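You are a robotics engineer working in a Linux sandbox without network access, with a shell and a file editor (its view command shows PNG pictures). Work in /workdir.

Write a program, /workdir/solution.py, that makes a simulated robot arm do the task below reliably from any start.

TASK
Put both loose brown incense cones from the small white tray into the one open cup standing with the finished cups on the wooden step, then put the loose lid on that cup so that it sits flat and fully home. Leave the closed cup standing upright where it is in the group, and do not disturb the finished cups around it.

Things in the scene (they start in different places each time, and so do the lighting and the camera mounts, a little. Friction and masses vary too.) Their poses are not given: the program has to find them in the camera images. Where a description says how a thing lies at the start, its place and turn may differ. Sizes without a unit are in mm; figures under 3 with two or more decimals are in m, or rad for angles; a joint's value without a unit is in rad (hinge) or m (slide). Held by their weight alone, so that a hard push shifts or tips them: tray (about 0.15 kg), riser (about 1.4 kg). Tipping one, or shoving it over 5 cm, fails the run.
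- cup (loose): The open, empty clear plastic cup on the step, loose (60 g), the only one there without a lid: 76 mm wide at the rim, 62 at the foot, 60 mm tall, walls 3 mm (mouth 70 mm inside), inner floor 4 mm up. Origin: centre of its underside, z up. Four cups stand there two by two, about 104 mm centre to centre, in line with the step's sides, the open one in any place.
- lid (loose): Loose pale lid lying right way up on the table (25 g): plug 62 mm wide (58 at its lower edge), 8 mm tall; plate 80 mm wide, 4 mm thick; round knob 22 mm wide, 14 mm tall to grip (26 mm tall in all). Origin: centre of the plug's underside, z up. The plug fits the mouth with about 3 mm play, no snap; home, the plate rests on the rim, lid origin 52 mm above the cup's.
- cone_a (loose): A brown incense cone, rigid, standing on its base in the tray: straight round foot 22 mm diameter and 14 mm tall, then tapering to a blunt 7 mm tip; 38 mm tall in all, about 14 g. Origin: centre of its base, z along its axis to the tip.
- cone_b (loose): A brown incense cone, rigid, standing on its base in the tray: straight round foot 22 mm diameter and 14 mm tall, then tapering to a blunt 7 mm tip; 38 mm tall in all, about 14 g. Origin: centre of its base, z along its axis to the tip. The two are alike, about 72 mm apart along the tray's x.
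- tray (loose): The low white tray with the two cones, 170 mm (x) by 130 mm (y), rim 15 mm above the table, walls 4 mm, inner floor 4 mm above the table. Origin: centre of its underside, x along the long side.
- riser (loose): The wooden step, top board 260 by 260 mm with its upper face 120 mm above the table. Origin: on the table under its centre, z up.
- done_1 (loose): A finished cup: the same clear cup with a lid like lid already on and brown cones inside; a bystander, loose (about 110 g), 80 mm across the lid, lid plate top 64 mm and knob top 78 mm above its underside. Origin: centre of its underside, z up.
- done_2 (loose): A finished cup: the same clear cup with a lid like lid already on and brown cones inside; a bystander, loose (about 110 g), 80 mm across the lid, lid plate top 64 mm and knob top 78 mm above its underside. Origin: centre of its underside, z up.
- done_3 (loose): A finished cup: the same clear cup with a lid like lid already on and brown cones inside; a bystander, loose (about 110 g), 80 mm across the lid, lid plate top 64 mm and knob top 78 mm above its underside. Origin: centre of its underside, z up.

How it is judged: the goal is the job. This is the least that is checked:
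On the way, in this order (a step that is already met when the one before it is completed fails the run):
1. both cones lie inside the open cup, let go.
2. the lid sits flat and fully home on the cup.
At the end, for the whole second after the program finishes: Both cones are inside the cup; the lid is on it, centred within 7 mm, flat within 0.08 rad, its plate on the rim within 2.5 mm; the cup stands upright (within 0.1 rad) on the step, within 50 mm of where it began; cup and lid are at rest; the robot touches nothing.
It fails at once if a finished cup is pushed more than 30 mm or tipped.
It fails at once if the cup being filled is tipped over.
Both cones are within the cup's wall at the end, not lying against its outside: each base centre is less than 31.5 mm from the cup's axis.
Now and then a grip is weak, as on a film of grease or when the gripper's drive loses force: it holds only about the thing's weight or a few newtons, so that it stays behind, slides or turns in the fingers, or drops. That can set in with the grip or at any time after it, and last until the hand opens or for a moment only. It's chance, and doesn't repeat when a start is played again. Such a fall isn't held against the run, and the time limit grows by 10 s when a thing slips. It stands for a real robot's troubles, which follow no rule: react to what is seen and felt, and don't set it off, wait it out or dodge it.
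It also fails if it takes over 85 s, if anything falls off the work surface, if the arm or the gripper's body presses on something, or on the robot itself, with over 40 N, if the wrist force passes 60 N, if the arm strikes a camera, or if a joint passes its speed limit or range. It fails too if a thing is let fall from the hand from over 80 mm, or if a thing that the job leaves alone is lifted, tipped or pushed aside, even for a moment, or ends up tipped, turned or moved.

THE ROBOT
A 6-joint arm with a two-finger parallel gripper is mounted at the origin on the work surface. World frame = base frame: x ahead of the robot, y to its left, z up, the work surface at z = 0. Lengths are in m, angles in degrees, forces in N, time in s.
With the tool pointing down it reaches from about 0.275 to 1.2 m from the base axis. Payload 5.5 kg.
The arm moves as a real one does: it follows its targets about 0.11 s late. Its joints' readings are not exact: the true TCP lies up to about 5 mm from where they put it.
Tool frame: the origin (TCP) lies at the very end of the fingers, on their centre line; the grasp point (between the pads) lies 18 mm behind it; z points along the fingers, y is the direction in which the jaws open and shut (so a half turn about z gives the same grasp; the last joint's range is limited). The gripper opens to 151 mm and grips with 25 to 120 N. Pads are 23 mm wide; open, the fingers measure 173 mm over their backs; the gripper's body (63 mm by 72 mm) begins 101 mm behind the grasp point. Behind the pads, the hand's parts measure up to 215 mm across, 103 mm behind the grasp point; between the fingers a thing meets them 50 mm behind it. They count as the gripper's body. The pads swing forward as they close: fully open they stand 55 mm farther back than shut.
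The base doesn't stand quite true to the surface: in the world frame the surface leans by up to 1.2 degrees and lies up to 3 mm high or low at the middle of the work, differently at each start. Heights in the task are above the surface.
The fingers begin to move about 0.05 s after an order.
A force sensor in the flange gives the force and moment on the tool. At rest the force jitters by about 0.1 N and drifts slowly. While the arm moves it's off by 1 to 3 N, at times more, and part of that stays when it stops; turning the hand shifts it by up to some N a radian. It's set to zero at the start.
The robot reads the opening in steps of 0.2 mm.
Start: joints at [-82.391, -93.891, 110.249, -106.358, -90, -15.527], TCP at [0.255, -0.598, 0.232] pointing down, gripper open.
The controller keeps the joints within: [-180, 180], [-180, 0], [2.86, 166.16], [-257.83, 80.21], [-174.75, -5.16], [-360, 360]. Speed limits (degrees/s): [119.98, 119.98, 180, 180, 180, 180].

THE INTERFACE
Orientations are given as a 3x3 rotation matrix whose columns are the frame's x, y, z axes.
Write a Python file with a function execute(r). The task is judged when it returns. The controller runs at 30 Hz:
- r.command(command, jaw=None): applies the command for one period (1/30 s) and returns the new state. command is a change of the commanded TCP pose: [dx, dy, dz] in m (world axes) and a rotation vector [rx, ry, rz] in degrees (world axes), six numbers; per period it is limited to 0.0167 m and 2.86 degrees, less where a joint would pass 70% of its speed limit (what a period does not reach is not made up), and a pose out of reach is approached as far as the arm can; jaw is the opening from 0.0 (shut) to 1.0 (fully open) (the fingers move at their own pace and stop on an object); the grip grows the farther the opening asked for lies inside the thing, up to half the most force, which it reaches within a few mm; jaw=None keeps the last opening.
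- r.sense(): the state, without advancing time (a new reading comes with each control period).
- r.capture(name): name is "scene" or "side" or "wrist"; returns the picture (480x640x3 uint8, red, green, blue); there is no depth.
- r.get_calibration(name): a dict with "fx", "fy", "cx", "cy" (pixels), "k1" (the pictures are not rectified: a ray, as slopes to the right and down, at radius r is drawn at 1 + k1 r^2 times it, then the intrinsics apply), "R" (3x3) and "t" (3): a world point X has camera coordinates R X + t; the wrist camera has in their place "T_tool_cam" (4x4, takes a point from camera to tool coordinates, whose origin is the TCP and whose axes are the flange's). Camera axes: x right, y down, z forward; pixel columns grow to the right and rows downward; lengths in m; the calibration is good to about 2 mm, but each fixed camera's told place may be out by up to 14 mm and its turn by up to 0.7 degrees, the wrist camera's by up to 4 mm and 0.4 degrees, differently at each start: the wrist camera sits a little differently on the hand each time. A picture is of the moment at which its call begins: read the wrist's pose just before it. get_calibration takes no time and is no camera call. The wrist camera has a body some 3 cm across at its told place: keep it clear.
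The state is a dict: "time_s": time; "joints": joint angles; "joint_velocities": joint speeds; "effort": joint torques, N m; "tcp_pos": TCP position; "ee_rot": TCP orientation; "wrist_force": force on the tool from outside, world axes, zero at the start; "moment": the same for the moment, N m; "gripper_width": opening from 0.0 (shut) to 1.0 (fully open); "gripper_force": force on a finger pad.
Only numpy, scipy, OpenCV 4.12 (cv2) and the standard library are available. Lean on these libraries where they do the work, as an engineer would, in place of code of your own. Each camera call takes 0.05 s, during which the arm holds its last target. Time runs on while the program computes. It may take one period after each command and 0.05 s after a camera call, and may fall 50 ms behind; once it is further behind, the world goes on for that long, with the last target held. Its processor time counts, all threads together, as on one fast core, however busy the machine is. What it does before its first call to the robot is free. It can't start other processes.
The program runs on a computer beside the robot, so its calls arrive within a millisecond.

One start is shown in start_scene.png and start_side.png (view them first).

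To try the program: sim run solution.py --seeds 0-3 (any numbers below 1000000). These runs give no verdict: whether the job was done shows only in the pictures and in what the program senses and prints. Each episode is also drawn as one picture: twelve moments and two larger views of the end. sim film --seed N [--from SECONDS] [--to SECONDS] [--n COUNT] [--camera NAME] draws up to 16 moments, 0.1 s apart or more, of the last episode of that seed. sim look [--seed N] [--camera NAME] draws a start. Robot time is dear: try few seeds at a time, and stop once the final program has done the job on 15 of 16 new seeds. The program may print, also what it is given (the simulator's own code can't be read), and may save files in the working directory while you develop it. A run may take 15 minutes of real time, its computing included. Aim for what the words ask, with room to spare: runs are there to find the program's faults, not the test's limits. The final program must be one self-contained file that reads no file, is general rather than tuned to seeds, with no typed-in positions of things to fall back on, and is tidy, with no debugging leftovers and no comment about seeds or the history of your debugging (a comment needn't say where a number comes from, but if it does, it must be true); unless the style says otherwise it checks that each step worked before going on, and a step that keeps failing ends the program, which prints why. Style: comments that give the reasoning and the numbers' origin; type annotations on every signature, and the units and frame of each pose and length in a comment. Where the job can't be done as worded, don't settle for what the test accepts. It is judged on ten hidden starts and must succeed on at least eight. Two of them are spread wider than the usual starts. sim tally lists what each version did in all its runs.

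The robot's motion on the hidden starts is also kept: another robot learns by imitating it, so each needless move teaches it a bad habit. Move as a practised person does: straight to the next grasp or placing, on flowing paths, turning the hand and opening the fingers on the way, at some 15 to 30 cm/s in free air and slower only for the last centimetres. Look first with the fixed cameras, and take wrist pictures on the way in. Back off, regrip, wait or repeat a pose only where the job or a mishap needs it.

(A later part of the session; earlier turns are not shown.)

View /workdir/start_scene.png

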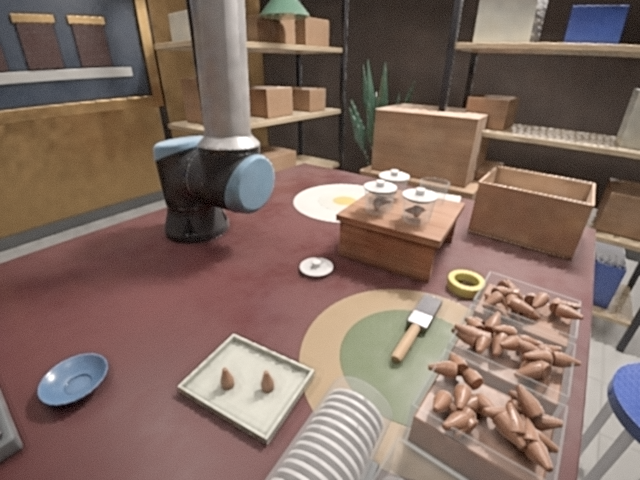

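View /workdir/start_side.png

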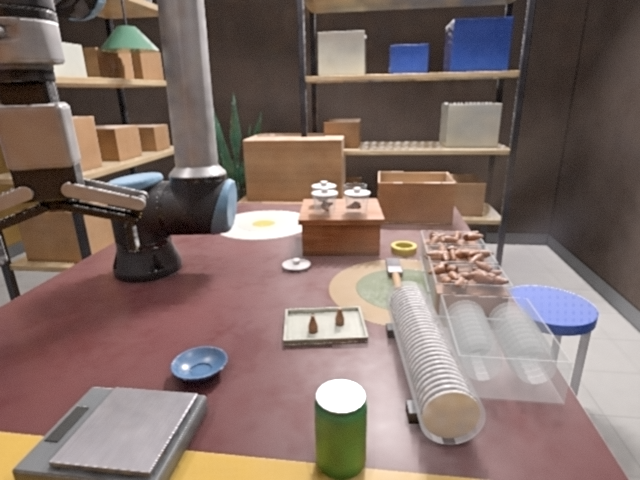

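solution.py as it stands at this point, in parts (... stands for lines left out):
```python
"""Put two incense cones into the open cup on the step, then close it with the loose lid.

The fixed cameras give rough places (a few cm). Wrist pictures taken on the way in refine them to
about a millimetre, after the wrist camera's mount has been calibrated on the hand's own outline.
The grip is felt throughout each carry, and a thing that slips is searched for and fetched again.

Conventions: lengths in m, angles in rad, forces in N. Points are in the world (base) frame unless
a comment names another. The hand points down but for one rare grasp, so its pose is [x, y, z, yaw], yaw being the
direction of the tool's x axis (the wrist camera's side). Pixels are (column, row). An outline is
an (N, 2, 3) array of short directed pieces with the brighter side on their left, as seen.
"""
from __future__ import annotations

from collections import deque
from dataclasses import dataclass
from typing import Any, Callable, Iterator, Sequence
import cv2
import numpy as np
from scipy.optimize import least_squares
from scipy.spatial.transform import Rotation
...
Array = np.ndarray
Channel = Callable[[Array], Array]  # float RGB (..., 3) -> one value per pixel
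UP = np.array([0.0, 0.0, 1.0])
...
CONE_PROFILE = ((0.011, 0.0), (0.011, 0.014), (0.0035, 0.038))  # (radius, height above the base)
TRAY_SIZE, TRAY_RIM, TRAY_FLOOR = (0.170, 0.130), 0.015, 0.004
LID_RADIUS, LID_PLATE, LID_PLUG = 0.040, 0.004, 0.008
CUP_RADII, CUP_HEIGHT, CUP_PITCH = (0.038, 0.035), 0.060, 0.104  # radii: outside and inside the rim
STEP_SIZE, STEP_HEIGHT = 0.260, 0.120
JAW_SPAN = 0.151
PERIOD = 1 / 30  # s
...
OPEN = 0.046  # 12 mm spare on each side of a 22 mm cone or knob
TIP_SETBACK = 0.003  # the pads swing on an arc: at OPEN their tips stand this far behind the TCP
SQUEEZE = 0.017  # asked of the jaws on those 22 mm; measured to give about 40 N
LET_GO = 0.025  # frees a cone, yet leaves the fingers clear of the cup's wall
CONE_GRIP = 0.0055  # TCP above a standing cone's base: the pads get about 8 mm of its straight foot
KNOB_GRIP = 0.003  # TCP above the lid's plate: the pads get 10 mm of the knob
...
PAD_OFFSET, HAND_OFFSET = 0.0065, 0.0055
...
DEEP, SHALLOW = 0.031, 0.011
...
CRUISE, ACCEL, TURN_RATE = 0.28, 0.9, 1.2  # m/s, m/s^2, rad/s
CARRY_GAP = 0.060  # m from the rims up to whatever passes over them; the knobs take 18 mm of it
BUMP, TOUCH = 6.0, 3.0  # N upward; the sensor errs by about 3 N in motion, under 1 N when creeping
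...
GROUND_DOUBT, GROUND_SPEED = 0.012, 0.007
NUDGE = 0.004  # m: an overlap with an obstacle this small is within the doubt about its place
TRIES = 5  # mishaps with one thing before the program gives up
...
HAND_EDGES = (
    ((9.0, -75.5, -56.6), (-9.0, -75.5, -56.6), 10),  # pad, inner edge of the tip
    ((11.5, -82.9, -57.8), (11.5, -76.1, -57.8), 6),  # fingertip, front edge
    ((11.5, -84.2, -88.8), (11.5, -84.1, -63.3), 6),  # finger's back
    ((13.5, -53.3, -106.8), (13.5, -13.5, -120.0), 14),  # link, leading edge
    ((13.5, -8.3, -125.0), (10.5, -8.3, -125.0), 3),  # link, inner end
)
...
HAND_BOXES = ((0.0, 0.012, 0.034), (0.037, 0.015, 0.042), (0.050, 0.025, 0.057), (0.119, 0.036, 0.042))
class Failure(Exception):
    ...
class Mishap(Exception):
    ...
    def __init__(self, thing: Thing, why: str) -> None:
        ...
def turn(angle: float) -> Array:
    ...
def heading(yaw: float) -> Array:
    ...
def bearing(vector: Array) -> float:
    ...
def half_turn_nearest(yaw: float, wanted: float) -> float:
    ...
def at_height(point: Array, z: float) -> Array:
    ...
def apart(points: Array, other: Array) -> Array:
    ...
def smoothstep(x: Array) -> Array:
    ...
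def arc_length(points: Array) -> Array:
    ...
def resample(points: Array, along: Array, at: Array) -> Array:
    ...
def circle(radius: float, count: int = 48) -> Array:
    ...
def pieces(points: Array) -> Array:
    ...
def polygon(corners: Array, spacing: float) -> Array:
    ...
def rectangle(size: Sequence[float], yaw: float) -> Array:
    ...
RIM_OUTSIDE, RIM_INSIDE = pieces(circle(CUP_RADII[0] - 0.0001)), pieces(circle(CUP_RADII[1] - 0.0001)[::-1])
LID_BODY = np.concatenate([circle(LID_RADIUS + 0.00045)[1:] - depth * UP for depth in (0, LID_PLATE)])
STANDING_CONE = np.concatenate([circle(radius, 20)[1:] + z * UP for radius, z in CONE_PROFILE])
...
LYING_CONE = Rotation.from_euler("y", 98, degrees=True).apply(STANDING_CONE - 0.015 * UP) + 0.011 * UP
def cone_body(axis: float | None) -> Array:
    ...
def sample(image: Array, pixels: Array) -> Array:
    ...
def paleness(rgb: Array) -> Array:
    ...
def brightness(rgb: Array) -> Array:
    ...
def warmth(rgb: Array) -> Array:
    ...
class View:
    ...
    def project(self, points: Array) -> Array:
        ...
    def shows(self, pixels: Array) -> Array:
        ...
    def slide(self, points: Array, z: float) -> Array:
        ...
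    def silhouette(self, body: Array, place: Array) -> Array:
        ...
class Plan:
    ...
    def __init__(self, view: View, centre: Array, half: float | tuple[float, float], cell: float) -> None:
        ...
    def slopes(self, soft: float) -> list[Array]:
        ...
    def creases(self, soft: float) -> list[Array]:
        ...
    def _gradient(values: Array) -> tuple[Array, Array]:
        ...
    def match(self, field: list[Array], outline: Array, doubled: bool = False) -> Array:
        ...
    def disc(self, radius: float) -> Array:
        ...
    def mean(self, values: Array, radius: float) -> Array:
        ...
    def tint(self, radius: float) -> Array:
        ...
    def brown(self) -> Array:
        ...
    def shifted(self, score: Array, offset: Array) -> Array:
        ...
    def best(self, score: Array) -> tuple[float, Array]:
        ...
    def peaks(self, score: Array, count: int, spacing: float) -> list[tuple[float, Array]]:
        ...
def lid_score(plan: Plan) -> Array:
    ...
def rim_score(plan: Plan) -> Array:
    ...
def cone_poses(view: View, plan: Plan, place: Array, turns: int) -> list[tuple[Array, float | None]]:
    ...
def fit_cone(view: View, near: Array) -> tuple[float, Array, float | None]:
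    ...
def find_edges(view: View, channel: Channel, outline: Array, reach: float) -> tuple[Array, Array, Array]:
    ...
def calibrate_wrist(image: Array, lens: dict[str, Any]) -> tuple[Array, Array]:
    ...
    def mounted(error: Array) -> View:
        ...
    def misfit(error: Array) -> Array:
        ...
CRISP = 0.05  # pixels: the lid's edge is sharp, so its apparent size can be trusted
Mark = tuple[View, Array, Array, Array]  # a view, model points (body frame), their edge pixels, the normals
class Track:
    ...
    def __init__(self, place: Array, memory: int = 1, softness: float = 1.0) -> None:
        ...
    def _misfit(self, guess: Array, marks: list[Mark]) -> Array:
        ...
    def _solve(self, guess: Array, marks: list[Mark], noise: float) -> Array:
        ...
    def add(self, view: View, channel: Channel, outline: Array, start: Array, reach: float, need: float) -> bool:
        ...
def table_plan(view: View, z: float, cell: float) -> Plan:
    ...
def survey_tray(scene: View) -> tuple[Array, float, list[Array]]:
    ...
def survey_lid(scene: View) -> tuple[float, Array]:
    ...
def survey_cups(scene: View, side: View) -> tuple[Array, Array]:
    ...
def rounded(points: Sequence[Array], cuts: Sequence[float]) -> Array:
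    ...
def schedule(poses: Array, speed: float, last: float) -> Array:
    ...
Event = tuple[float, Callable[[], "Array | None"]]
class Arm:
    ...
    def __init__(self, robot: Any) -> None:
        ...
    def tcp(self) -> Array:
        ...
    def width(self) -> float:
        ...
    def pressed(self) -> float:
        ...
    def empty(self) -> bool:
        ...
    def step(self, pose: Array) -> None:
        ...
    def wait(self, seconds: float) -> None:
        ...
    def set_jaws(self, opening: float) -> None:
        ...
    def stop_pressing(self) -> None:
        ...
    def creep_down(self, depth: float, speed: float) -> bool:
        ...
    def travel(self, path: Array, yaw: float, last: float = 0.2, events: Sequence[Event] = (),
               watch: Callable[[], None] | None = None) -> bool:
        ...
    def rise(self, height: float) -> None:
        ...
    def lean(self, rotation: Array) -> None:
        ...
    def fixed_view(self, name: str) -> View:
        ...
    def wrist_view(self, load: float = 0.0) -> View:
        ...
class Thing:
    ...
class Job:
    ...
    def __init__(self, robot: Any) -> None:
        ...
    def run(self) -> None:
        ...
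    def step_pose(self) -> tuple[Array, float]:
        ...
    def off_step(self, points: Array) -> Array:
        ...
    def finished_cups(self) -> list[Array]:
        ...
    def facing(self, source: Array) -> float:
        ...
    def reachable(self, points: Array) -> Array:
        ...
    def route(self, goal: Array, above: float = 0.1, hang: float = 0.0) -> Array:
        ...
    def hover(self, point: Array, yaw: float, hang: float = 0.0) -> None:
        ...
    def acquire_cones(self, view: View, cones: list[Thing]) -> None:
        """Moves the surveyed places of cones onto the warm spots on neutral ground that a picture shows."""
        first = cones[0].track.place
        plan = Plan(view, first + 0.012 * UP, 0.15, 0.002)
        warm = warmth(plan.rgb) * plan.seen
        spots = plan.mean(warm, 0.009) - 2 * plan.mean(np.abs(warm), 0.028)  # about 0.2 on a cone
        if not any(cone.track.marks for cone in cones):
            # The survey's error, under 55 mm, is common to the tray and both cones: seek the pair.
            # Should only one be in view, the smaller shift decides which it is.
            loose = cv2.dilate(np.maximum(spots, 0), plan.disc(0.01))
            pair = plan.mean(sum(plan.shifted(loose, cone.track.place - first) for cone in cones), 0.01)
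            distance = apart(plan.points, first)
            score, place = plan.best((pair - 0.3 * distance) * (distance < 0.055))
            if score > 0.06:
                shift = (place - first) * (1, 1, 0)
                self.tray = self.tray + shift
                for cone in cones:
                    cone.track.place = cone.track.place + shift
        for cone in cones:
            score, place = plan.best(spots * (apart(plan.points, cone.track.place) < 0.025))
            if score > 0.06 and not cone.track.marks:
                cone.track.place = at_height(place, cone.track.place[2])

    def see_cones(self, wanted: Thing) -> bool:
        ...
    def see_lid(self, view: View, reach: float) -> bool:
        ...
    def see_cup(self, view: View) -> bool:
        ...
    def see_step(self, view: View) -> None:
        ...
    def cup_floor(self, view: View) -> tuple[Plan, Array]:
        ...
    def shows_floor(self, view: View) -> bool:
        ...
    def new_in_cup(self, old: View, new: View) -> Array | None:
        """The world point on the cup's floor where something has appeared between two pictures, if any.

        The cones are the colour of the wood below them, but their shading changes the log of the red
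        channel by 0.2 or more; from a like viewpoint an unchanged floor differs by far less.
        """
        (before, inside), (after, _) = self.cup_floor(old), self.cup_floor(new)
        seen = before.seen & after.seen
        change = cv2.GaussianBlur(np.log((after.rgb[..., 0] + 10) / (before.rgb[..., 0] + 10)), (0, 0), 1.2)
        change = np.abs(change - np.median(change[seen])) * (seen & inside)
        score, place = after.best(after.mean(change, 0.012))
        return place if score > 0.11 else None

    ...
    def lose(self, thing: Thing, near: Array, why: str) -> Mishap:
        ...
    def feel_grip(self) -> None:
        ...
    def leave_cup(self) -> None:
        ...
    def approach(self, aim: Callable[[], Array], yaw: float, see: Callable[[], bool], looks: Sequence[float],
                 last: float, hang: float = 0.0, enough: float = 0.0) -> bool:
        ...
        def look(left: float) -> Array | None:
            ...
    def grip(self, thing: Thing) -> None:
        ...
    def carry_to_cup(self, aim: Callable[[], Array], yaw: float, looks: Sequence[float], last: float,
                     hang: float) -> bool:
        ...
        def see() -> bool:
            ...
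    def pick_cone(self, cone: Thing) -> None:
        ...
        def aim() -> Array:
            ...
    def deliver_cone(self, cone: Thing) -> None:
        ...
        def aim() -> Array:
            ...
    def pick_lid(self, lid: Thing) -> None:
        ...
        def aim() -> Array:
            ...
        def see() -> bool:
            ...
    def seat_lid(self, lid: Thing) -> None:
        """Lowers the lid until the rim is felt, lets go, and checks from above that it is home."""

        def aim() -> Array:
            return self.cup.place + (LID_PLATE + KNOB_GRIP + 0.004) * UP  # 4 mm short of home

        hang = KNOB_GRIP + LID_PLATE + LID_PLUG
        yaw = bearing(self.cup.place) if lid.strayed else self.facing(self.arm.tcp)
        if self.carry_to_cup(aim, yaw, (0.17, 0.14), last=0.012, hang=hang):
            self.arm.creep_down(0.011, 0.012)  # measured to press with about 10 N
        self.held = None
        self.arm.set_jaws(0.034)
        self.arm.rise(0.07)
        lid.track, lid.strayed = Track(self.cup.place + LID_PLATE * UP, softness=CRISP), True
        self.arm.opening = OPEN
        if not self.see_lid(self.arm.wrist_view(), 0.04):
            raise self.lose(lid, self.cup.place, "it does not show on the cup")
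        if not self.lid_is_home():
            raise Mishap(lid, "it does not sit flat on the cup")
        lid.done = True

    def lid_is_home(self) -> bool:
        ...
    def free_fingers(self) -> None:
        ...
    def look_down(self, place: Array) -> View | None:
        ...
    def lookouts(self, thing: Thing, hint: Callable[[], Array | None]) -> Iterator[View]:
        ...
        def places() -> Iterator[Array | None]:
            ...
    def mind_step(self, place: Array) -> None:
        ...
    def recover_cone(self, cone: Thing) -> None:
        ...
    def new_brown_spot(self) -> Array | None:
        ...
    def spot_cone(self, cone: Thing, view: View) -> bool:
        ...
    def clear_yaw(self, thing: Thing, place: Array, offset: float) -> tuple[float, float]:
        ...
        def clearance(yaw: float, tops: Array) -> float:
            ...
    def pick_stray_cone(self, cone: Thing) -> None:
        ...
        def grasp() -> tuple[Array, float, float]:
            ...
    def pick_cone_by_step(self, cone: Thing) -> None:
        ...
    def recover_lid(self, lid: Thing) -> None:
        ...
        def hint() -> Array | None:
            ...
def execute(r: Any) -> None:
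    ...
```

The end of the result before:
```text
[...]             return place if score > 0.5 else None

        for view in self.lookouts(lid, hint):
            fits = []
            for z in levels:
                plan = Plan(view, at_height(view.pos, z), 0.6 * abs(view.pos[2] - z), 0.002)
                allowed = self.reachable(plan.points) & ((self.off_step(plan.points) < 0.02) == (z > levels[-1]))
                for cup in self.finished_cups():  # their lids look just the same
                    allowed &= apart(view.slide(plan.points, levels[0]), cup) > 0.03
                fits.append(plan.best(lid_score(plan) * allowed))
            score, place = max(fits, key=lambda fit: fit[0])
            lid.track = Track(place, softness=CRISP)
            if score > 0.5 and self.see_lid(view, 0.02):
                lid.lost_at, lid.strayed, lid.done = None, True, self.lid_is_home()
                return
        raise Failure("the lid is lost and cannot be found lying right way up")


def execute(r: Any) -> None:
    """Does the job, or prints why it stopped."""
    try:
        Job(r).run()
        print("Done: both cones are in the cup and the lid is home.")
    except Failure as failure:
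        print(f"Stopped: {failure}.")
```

```bash
cd /workdir && sed -n 305,422p solution.py
```

```bash
cd /workdir && sed -n 965,1020p solution.py; cat dev.py; cat cfg.json
```

```text
        """The highest score and its world point."""
        index = np.unravel_index(np.argmax(score), score.shape)
        return float(score[index]), self.points[index].copy()

    def peaks(self, score: Array, count: int, spacing: float) -> list[tuple[float, Array]]:
        """The highest scores that lie at least `spacing` apart, with their world points."""
        found = []
        for _ in range(count):
            found.append(self.best(score))
            score = np.where(apart(self.points, found[-1][1]) < spacing, -np.inf, score)
        return found


def lid_score(plan: Plan) -> Array:
    """Pale discs of a lid's size. A lid in full view scores about 0.85, clutter under 0.55."""
    return plan.match(plan.slopes(0.025), pieces(circle(LID_RADIUS))) - 2.5 * plan.tint(0.03)


def rim_score(plan: Plan) -> Array:
    """Thin pale rings; both edges are needed, which rules out lids. A rim scores over 0.35, all else 0.15."""
    slopes = plan.slopes(0.008)
    return np.minimum(plan.match(slopes, RIM_OUTSIDE), plan.match(slopes, RIM_INSIDE))


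def cone_poses(view: View, plan: Plan, place: Array, turns: int) -> list[tuple[Array, float | None]]:
    """Score maps of a cone near `place`, standing and lying in `turns` directions, each with its axis."""
    level = plan.points[0, 0, 2]
    creases, brown = plan.creases(0.01 + 6 * plan.cell), plan.mean(plan.brown(), 0.007)
    poses = []
    for axis in [None, *np.linspace(0, 2 * np.pi, turns, endpoint=False)]:
        outline = view.slide(view.silhouette(cone_body(axis), place) + place, level) - place
        poses.append((plan.match(creases, outline, doubled=True) * brown, axis))
    return poses


def fit_cone(view: View, near: Array) -> tuple[float, Array, float | None]:
    """Score, place and axis of the best cone on any background, within 14 mm of the ground point `near`."""
    lift = 0.011 * UP  # the silhouette is widest about one foot radius above the ground
    plan = Plan(view, near + lift, 0.045, 0.001)
    close = apart(plan.points, near) < 0.014
    fits = [(*plan.best(scores * close), axis) for scores, axis in cone_poses(view, plan, near, 24)]
    score, place, axis = max(fits, key=lambda fit: fit[0])
    return score, place - lift, axis


def find_edges(view: View, channel: Channel, outline: Array, reach: float) -> tuple[Array, Array, Array]:
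    """Seeks the steepest rise across each piece of a world outline, up to `reach` pixels away.

    Returns the edge pixels, the unit normals in the picture, and which edges are usable.
    """
    ends = view.project(outline)
    middle, along = ends.mean(axis=1), ends[:, 1] - ends[:, 0]
    along /= np.linalg.norm(along, axis=1, keepdims=True) + 1e-9
    left = along[:, ::-1] * (1, -1)
    steps = np.arange(-reach - 1, reach + 1.01, 0.5)
    lines = middle[:, None] + steps[:, None] * left[:, None]
    profile = channel(np.mean([sample(view.image, lines + k * along[:, None]) for k in (-1.5, 0, 1.5)], axis=0))
    rise, offset = profile[:, 3:] - profile[:, :-3], (steps[3:] + steps[:-3]) / 2
    # Nearer edges are preferred; a parabola through the peak gives the fraction of a step.
    peak = 1 + np.argmax((rise * (1 - 0.4 * (offset / reach) ** 2))[:, 1:-1], axis=1)
    before, top, after = (rise[np.arange(len(peak)), peak + k] for k in (-1, 0, 1))
    fraction = np.clip(0.5 * (after - before) / np.maximum(2 * top - before - after, 1e-6), -1, 1)
    edges = middle + (offset[peak] + 0.5 * fraction)[:, None] * left
    return edges, left, (top > 0.015) & view.shows(edges)


def calibrate_wrist(image: Array, lens: dict[str, Any]) -> tuple[Array, Array]:
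    """The wrist camera's true axes and centre in the tool frame, from a picture of the open hand.

    The told mount may be 4 mm out, which is more than the room the fingers have in the cup.
    """
    told = lens["T_tool_cam"]
    half = np.concatenate([pieces(np.linspace(a, b, n + 1)) for a, b, n in HAND_EDGES]) / 1000
    outline = np.concatenate([half, half[:, ::-1] * (1, -1, 1)])
    spread = np.repeat([0.0025, 0.004], 3)  # m and rad: about 0.6 of the mount's stated limits

    def mounted(error: Array) -> View:
        return View(image, lens, Rotation.from_rotvec(error[3:]).as_matrix() @ told[:3, :3], told[:3, 3] + error[:3])

    def misfit(error: Array) -> Array:
        gaps = ((mounted(error).project(outline.mean(axis=1)) - edges) * left).sum(axis=1)
        return np.append(gaps[good] * 3 / reach, error / spread)

    error = np.zeros(6)
    for reach in (20, 10, 4, 2):
        edges, left, good = find_edges(mounted(error), brightness, outline, reach)
        error = least_squares(misfit, error, loss="cauchy", x_scale=spread, ftol=1e-3).x
    if np.sum(np.abs(misfit(error)[:-6]) < 1.5) < 0.5 * len(outline):  # within a pixel
        print("The hand's outline is unclear: using the wrist camera's told mount.")
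        error = np.zeros(6)
    camera = mounted(error)
    return camera.rot, camera.pos


CRISP = 0.05  # pixels: the lid's edge is sharp, so its apparent size can be trusted
Mark = tuple[View, Array, Array, Array]  # a view, model points (body frame), their edge pixels, the normals


class Track:
    """A thing's place, fitted to its edges in wrist pictures.

    The height matters as much as the rest, since the table's lean makes it uncertain by a centimetre.
    The lid and the rim are large enough for their size in one picture to give it; a cone's has to
    come from the parallax between several.
    """

    def __init__(self, place: Array, memory: int = 1, softness: float = 1.0) -> None:
        self.place = np.array(place, float)  # reference point, world frame, m
        self.expected_z = float(place[2])
        self.memory = memory  # pictures fitted together
        self.softness = softness  # pixels by which blur may swell or shrink the outline
        self.marks: list[Mark] = []

    def _misfit(self, guess: Array, marks: list[Mark]) -> Array:
        """Pixel gaps for [x, y, z, swell]; the swell (pixels) takes up the blur of soft edges."""
        gaps = [(((view.project(points + guess[:3]) - edges) * left).sum(axis=1) + guess[3]) * 0.6**age
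                for age, (view, points, edges, left) in enumerate(reversed(marks))]
        return np.concatenate(gaps + [[(guess[2] - self.expected_z) / 0.008, guess[3] / self.softness]])
```

```text
        """Grips a cone, off-centre towards the side of the cup on which it is to stand."""
        cone.side = 1 if self.free @ heading(self.facing(self.tray)) > 0 else -1
        if cone.strayed:
            self.pick_stray_cone(cone)
            return
        yaw = bearing(cone.track.place)  # the hand turns with the base and the wrist stays still

        def aim() -> Array:
            return cone.track.place + CONE_GRIP * UP - cone.side * PAD_OFFSET * heading(yaw)

        # The height needs the parallax of pictures well apart; the second cone shares the first one's.
        looks = (0.11, 0.045) if cone.track.marks else (0.19, 0.11, 0.045)
        if not self.approach(aim, yaw, lambda: self.see_cones(cone), looks, last=0.04):
            raise self.lose(cone, aim(), "the fingers met something on the way down")
        self.grip(cone)

    def deliver_cone(self, cone: Thing) -> None:
        """Lowers the held cone into the free side of the cup and lets it go."""
        standing = cone.axis is None
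        if standing:
            yaw = bearing(cone.side * self.free)
            offset, depth = HAND_OFFSET, DEEP if self.tidy else SHALLOW
        else:
            # A lying cone goes crosswise, which puts a finger on the outside and leaves less room.
            yaw = half_turn_nearest(bearing(self.free) + np.pi / 2, self.arm.target[3])
            # Held end to end, it makes the fingers too wide for the mouth.
            offset, depth = (0.004, SHALLOW) if self.arm.width < LET_GO else (0.0, -0.003)

        def aim() -> Array:
            return self.cup.place - depth * UP + offset * self.free

        looks = (0.135, 0.1, 0.07) if self.cup.marks else (0.2, 0.135, 0.1, 0.07)
        arrived = self.carry_to_cup(aim, yaw, looks, last=0.04, hang=0.006)
        if not arrived and self.arm.tcp[2] > self.cup.place[2] - 0.005:  # deeper, it met the other cone
            self.arm.rise(0.05)
            raise Mishap(cone, "it met the cup's rim")
        self.arm.wait(0.1)  # the arm's lag
        self.feel_grip()
        self.arm.set_jaws(LET_GO if self.arm.width < LET_GO else OPEN)
        self.held, self.unconfirmed, cone.done = None, cone, True
        self.free, self.tidy = -self.free, standing

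    # ---- lid

    def pick_lid(self, lid: Thing) -> None:
        """Grips the lid by its knob."""
        yaw = bearing(lid.track.place)
        if lid.strayed:
            self.mind_step(lid.track.place)
            yaw, gap = self.clear_yaw(lid, lid.track.place, 0.0)
            if gap < -NUDGE:
                raise Failure("the lid lies where the hand cannot get at it without disturbing something")

        def aim() -> Array:
            return lid.track.place + KNOB_GRIP * UP

import sys, pickle, time, os, json, numpy as np
sys.path.insert(0,'/workdir')
import solution as S
np.set_printoptions(suppress=True,linewidth=200)
CFG=json.load(open('/workdir/cfg.json')) if os.path.exists('/workdir/cfg.json') else {}
rng=np.random.default_rng()
J=[None]
_i=S.Job.run
def run_(self): J[0]=self; _i(self)
S.Job.run=run_
_a=S.Track.add
def add(self,view,ch,*a):
    ok=_a(self,view,ch,*a)
    if not ok or CFG.get('v'): print('  add',ch.__name__,ok,(self.place*1e3).round(1),len(self.marks))
    return ok
S.Track.add=add
_h=S.Job.lid_is_home
def home(self):
    d=(self.lid.track.place-self.cup.place)*1e3; print('  home? off %.1f dz %.1f'%(np.hypot(*d[:2]),d[2]-4)); return _h(self)
S.Job.lid_is_home=home
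_c=S.Arm.creep_down
def creep(self,d,v):
    z=self.target[2]; ok=_c(self,d,v); print('  creep',ok,'%.1f'%((z-self.tcp[2])*1e3)); return ok
S.Arm.creep_down=creep
_f=S.fit_cone
def fit(v,n):
    o=_f(v,n); print('  fit_cone %.2f'%o[0],o[1].round(3),None if o[2] is None else round(np.degrees(o[2]))); return o
S.fit_cone=fit
_n=S.Job.new_in_cup
def nic(self,c,v):
    b=S.Plan.best
    def best(p,s): o=b(p,s); print('  new_in_cup %.2f'%o[0]); return o
    S.Plan.best=best
    try: return _n(self,c,v)
    finally: S.Plan.best=b
S.Job.new_in_cup=nic
class Rec:
    """Records; with cfg 'drop' also lets each thing fall once, by opening the jaws for a moment."""
    def __init__(s,r): s.r=r; s.pics=[]; s.log=[]; s.plan={}; s.open=0
    def command(s,c,jaw=None):
        j=J[0]
        if j and j.held and j.held.name in CFG.get('drop',{}):
            n=j.held.name; p=j.arm.tcp; d=S.apart(p,j.cup.place)
            if n not in s.plan:
                lo,hi=CFG['drop'][n]; s.plan[n]=(rng.uniform(lo,hi),p.copy(),d)
            if s.plan[n]:
                u,p0,d0=s.plan[n]
                prog=(1-d/d0) if d>.012 else 1+(j.cup.place[2]+.06-p[2])
                if (u<0 and p[2]-p0[2]>-u-.001) or (0<=u<=prog): s.plan[n]=None; s.open=4; print('  INJECT',n,p.round(3),'from cup %.3f'%d)
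        if s.open: s.open-=1; jaw=.024/.151
        st=s.r.command(c,jaw); s.log.append((np.array(c),jaw,st)); return st
    def sense(s): return s.r.sense()
    def get_calibration(s,n): return s.r.get_calibration(n)
    def capture(s,n):
        st=s.r.sense(); im=s.r.capture(n); s.pics.append((n,st,im,s.r.get_calibration(n))); return im
def execute(r):
    R=Rec(r); J[0]=None
    try: S.execute(R)
    finally:
        k=0
        while True:
            try: f=open(f'/workdir/runs/r{k}.pkl','xb'); break
            except FileExistsError: k+=1
        print('rec',k); pickle.dump((R.pics,R.log),f); f.close()
{"drop":{"cone 1":[0.3,0.5],"cone 2":[0.3,0.55]}}
```

```bash
cd /workdir && python - <<'E'
s=open('solution.py').read()
def rep(a,b):
    global s
    assert s.count(a)==1,a
    s=s.replace(a,b)
rep('''    """Thin pale rings; both edges are needed, which rules out lids. A rim scores over 0.35, all else 0.15."""''',
'''    """Thin pale rings; both edges are needed, which rules out lids.

    A rim usually scores 0.4 to 0.8, and about 0.2 when blurred; clutter reaches about 0.2.
    """''')
rep("channel by 0.2 or more; from","channel by 0.15 or more; from")
rep("self.arm.creep_down(0.011, 0.012)","self.arm.creep_down(0.013, 0.012)")
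rep('''a comment names another. The hand points down but for one rare grasp, so its pose is [x, y, z, yaw], yaw being the
direction of the tool's x axis (the wrist camera's side). Pixels are (column, row). An outline is
an (N, 2, 3) array of short directed pieces with the brighter side on their left, as seen.''',
'''a comment names another. The hand points down but for one rare grasp, so its pose is [x, y, z, yaw],
yaw being the direction of the tool's x axis (the wrist camera's side). Pixels are (column, row). An
outline is an (N, 2, 3) array of short directed pieces with the brighter side on their left, as seen.''')
rep("  # about 0.2 on a cone","  # a warm spot on neutral ground")
open('solution.py','w').write(s)
E
echo '{}' > cfg.json; sim run solution.py --seeds 100-103
```

```text
seed 100: ran (39.8 s, 0.82 s of it while the program computed)
  peaks (forces smoothed over 0.04 s; joint_speed as a share of its limit): {'wrist_N': 8.88, 'joint_speed': 0.38}
  printed:
    2.7 s, cone 1: it is not where it was expected
    20.3 s, cone 2: it is not where it was expected
    Done: both cones are in the cup and the lid is home.
seed 101: ran (20.85 s, 0.1 s of it while the program computed)
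  peaks (forces smoothed over 0.04 s; joint_speed as a share of its limit): {'wrist_N': 9.99, 'joint_speed': 0.32}
  printed:
    Done: both cones are in the cup and the lid is home.
seed 102: ran (23.3 s, 0.12 s of it while the program computed)
  peaks (forces smoothed over 0.04 s; joint_speed as a share of its limit): {'wrist_N': 9.48, 'joint_speed': 0.32}
  printed:
    Done: both cones are in the cup and the lid is home.
seed 103: ran (20.86 s, 1.57 s of it while the program computed)
  peaks (forces smoothed over 0.04 s; joint_speed as a share of its limit): {'wrist_N': 10.66, 'joint_speed': 0.44}
  printed:
    3.5 s, cone 1: it slipped from the fingers
    Stopped: cone 1 is lost and cannot be found.
seed 100 drawn, picture: /workdir/pics/film_51_100.png
seed 101 drawn, picture: /workdir/pics/film_51_101.png
seed 102 drawn, picture: /workdir/pics/film_51_102.png
seed 103 drawn, picture: /workdir/pics/film_51_103.png
4 run
```

View /workdir/pics/film_51_100.png

View /workdir/pics/film_51_103.png

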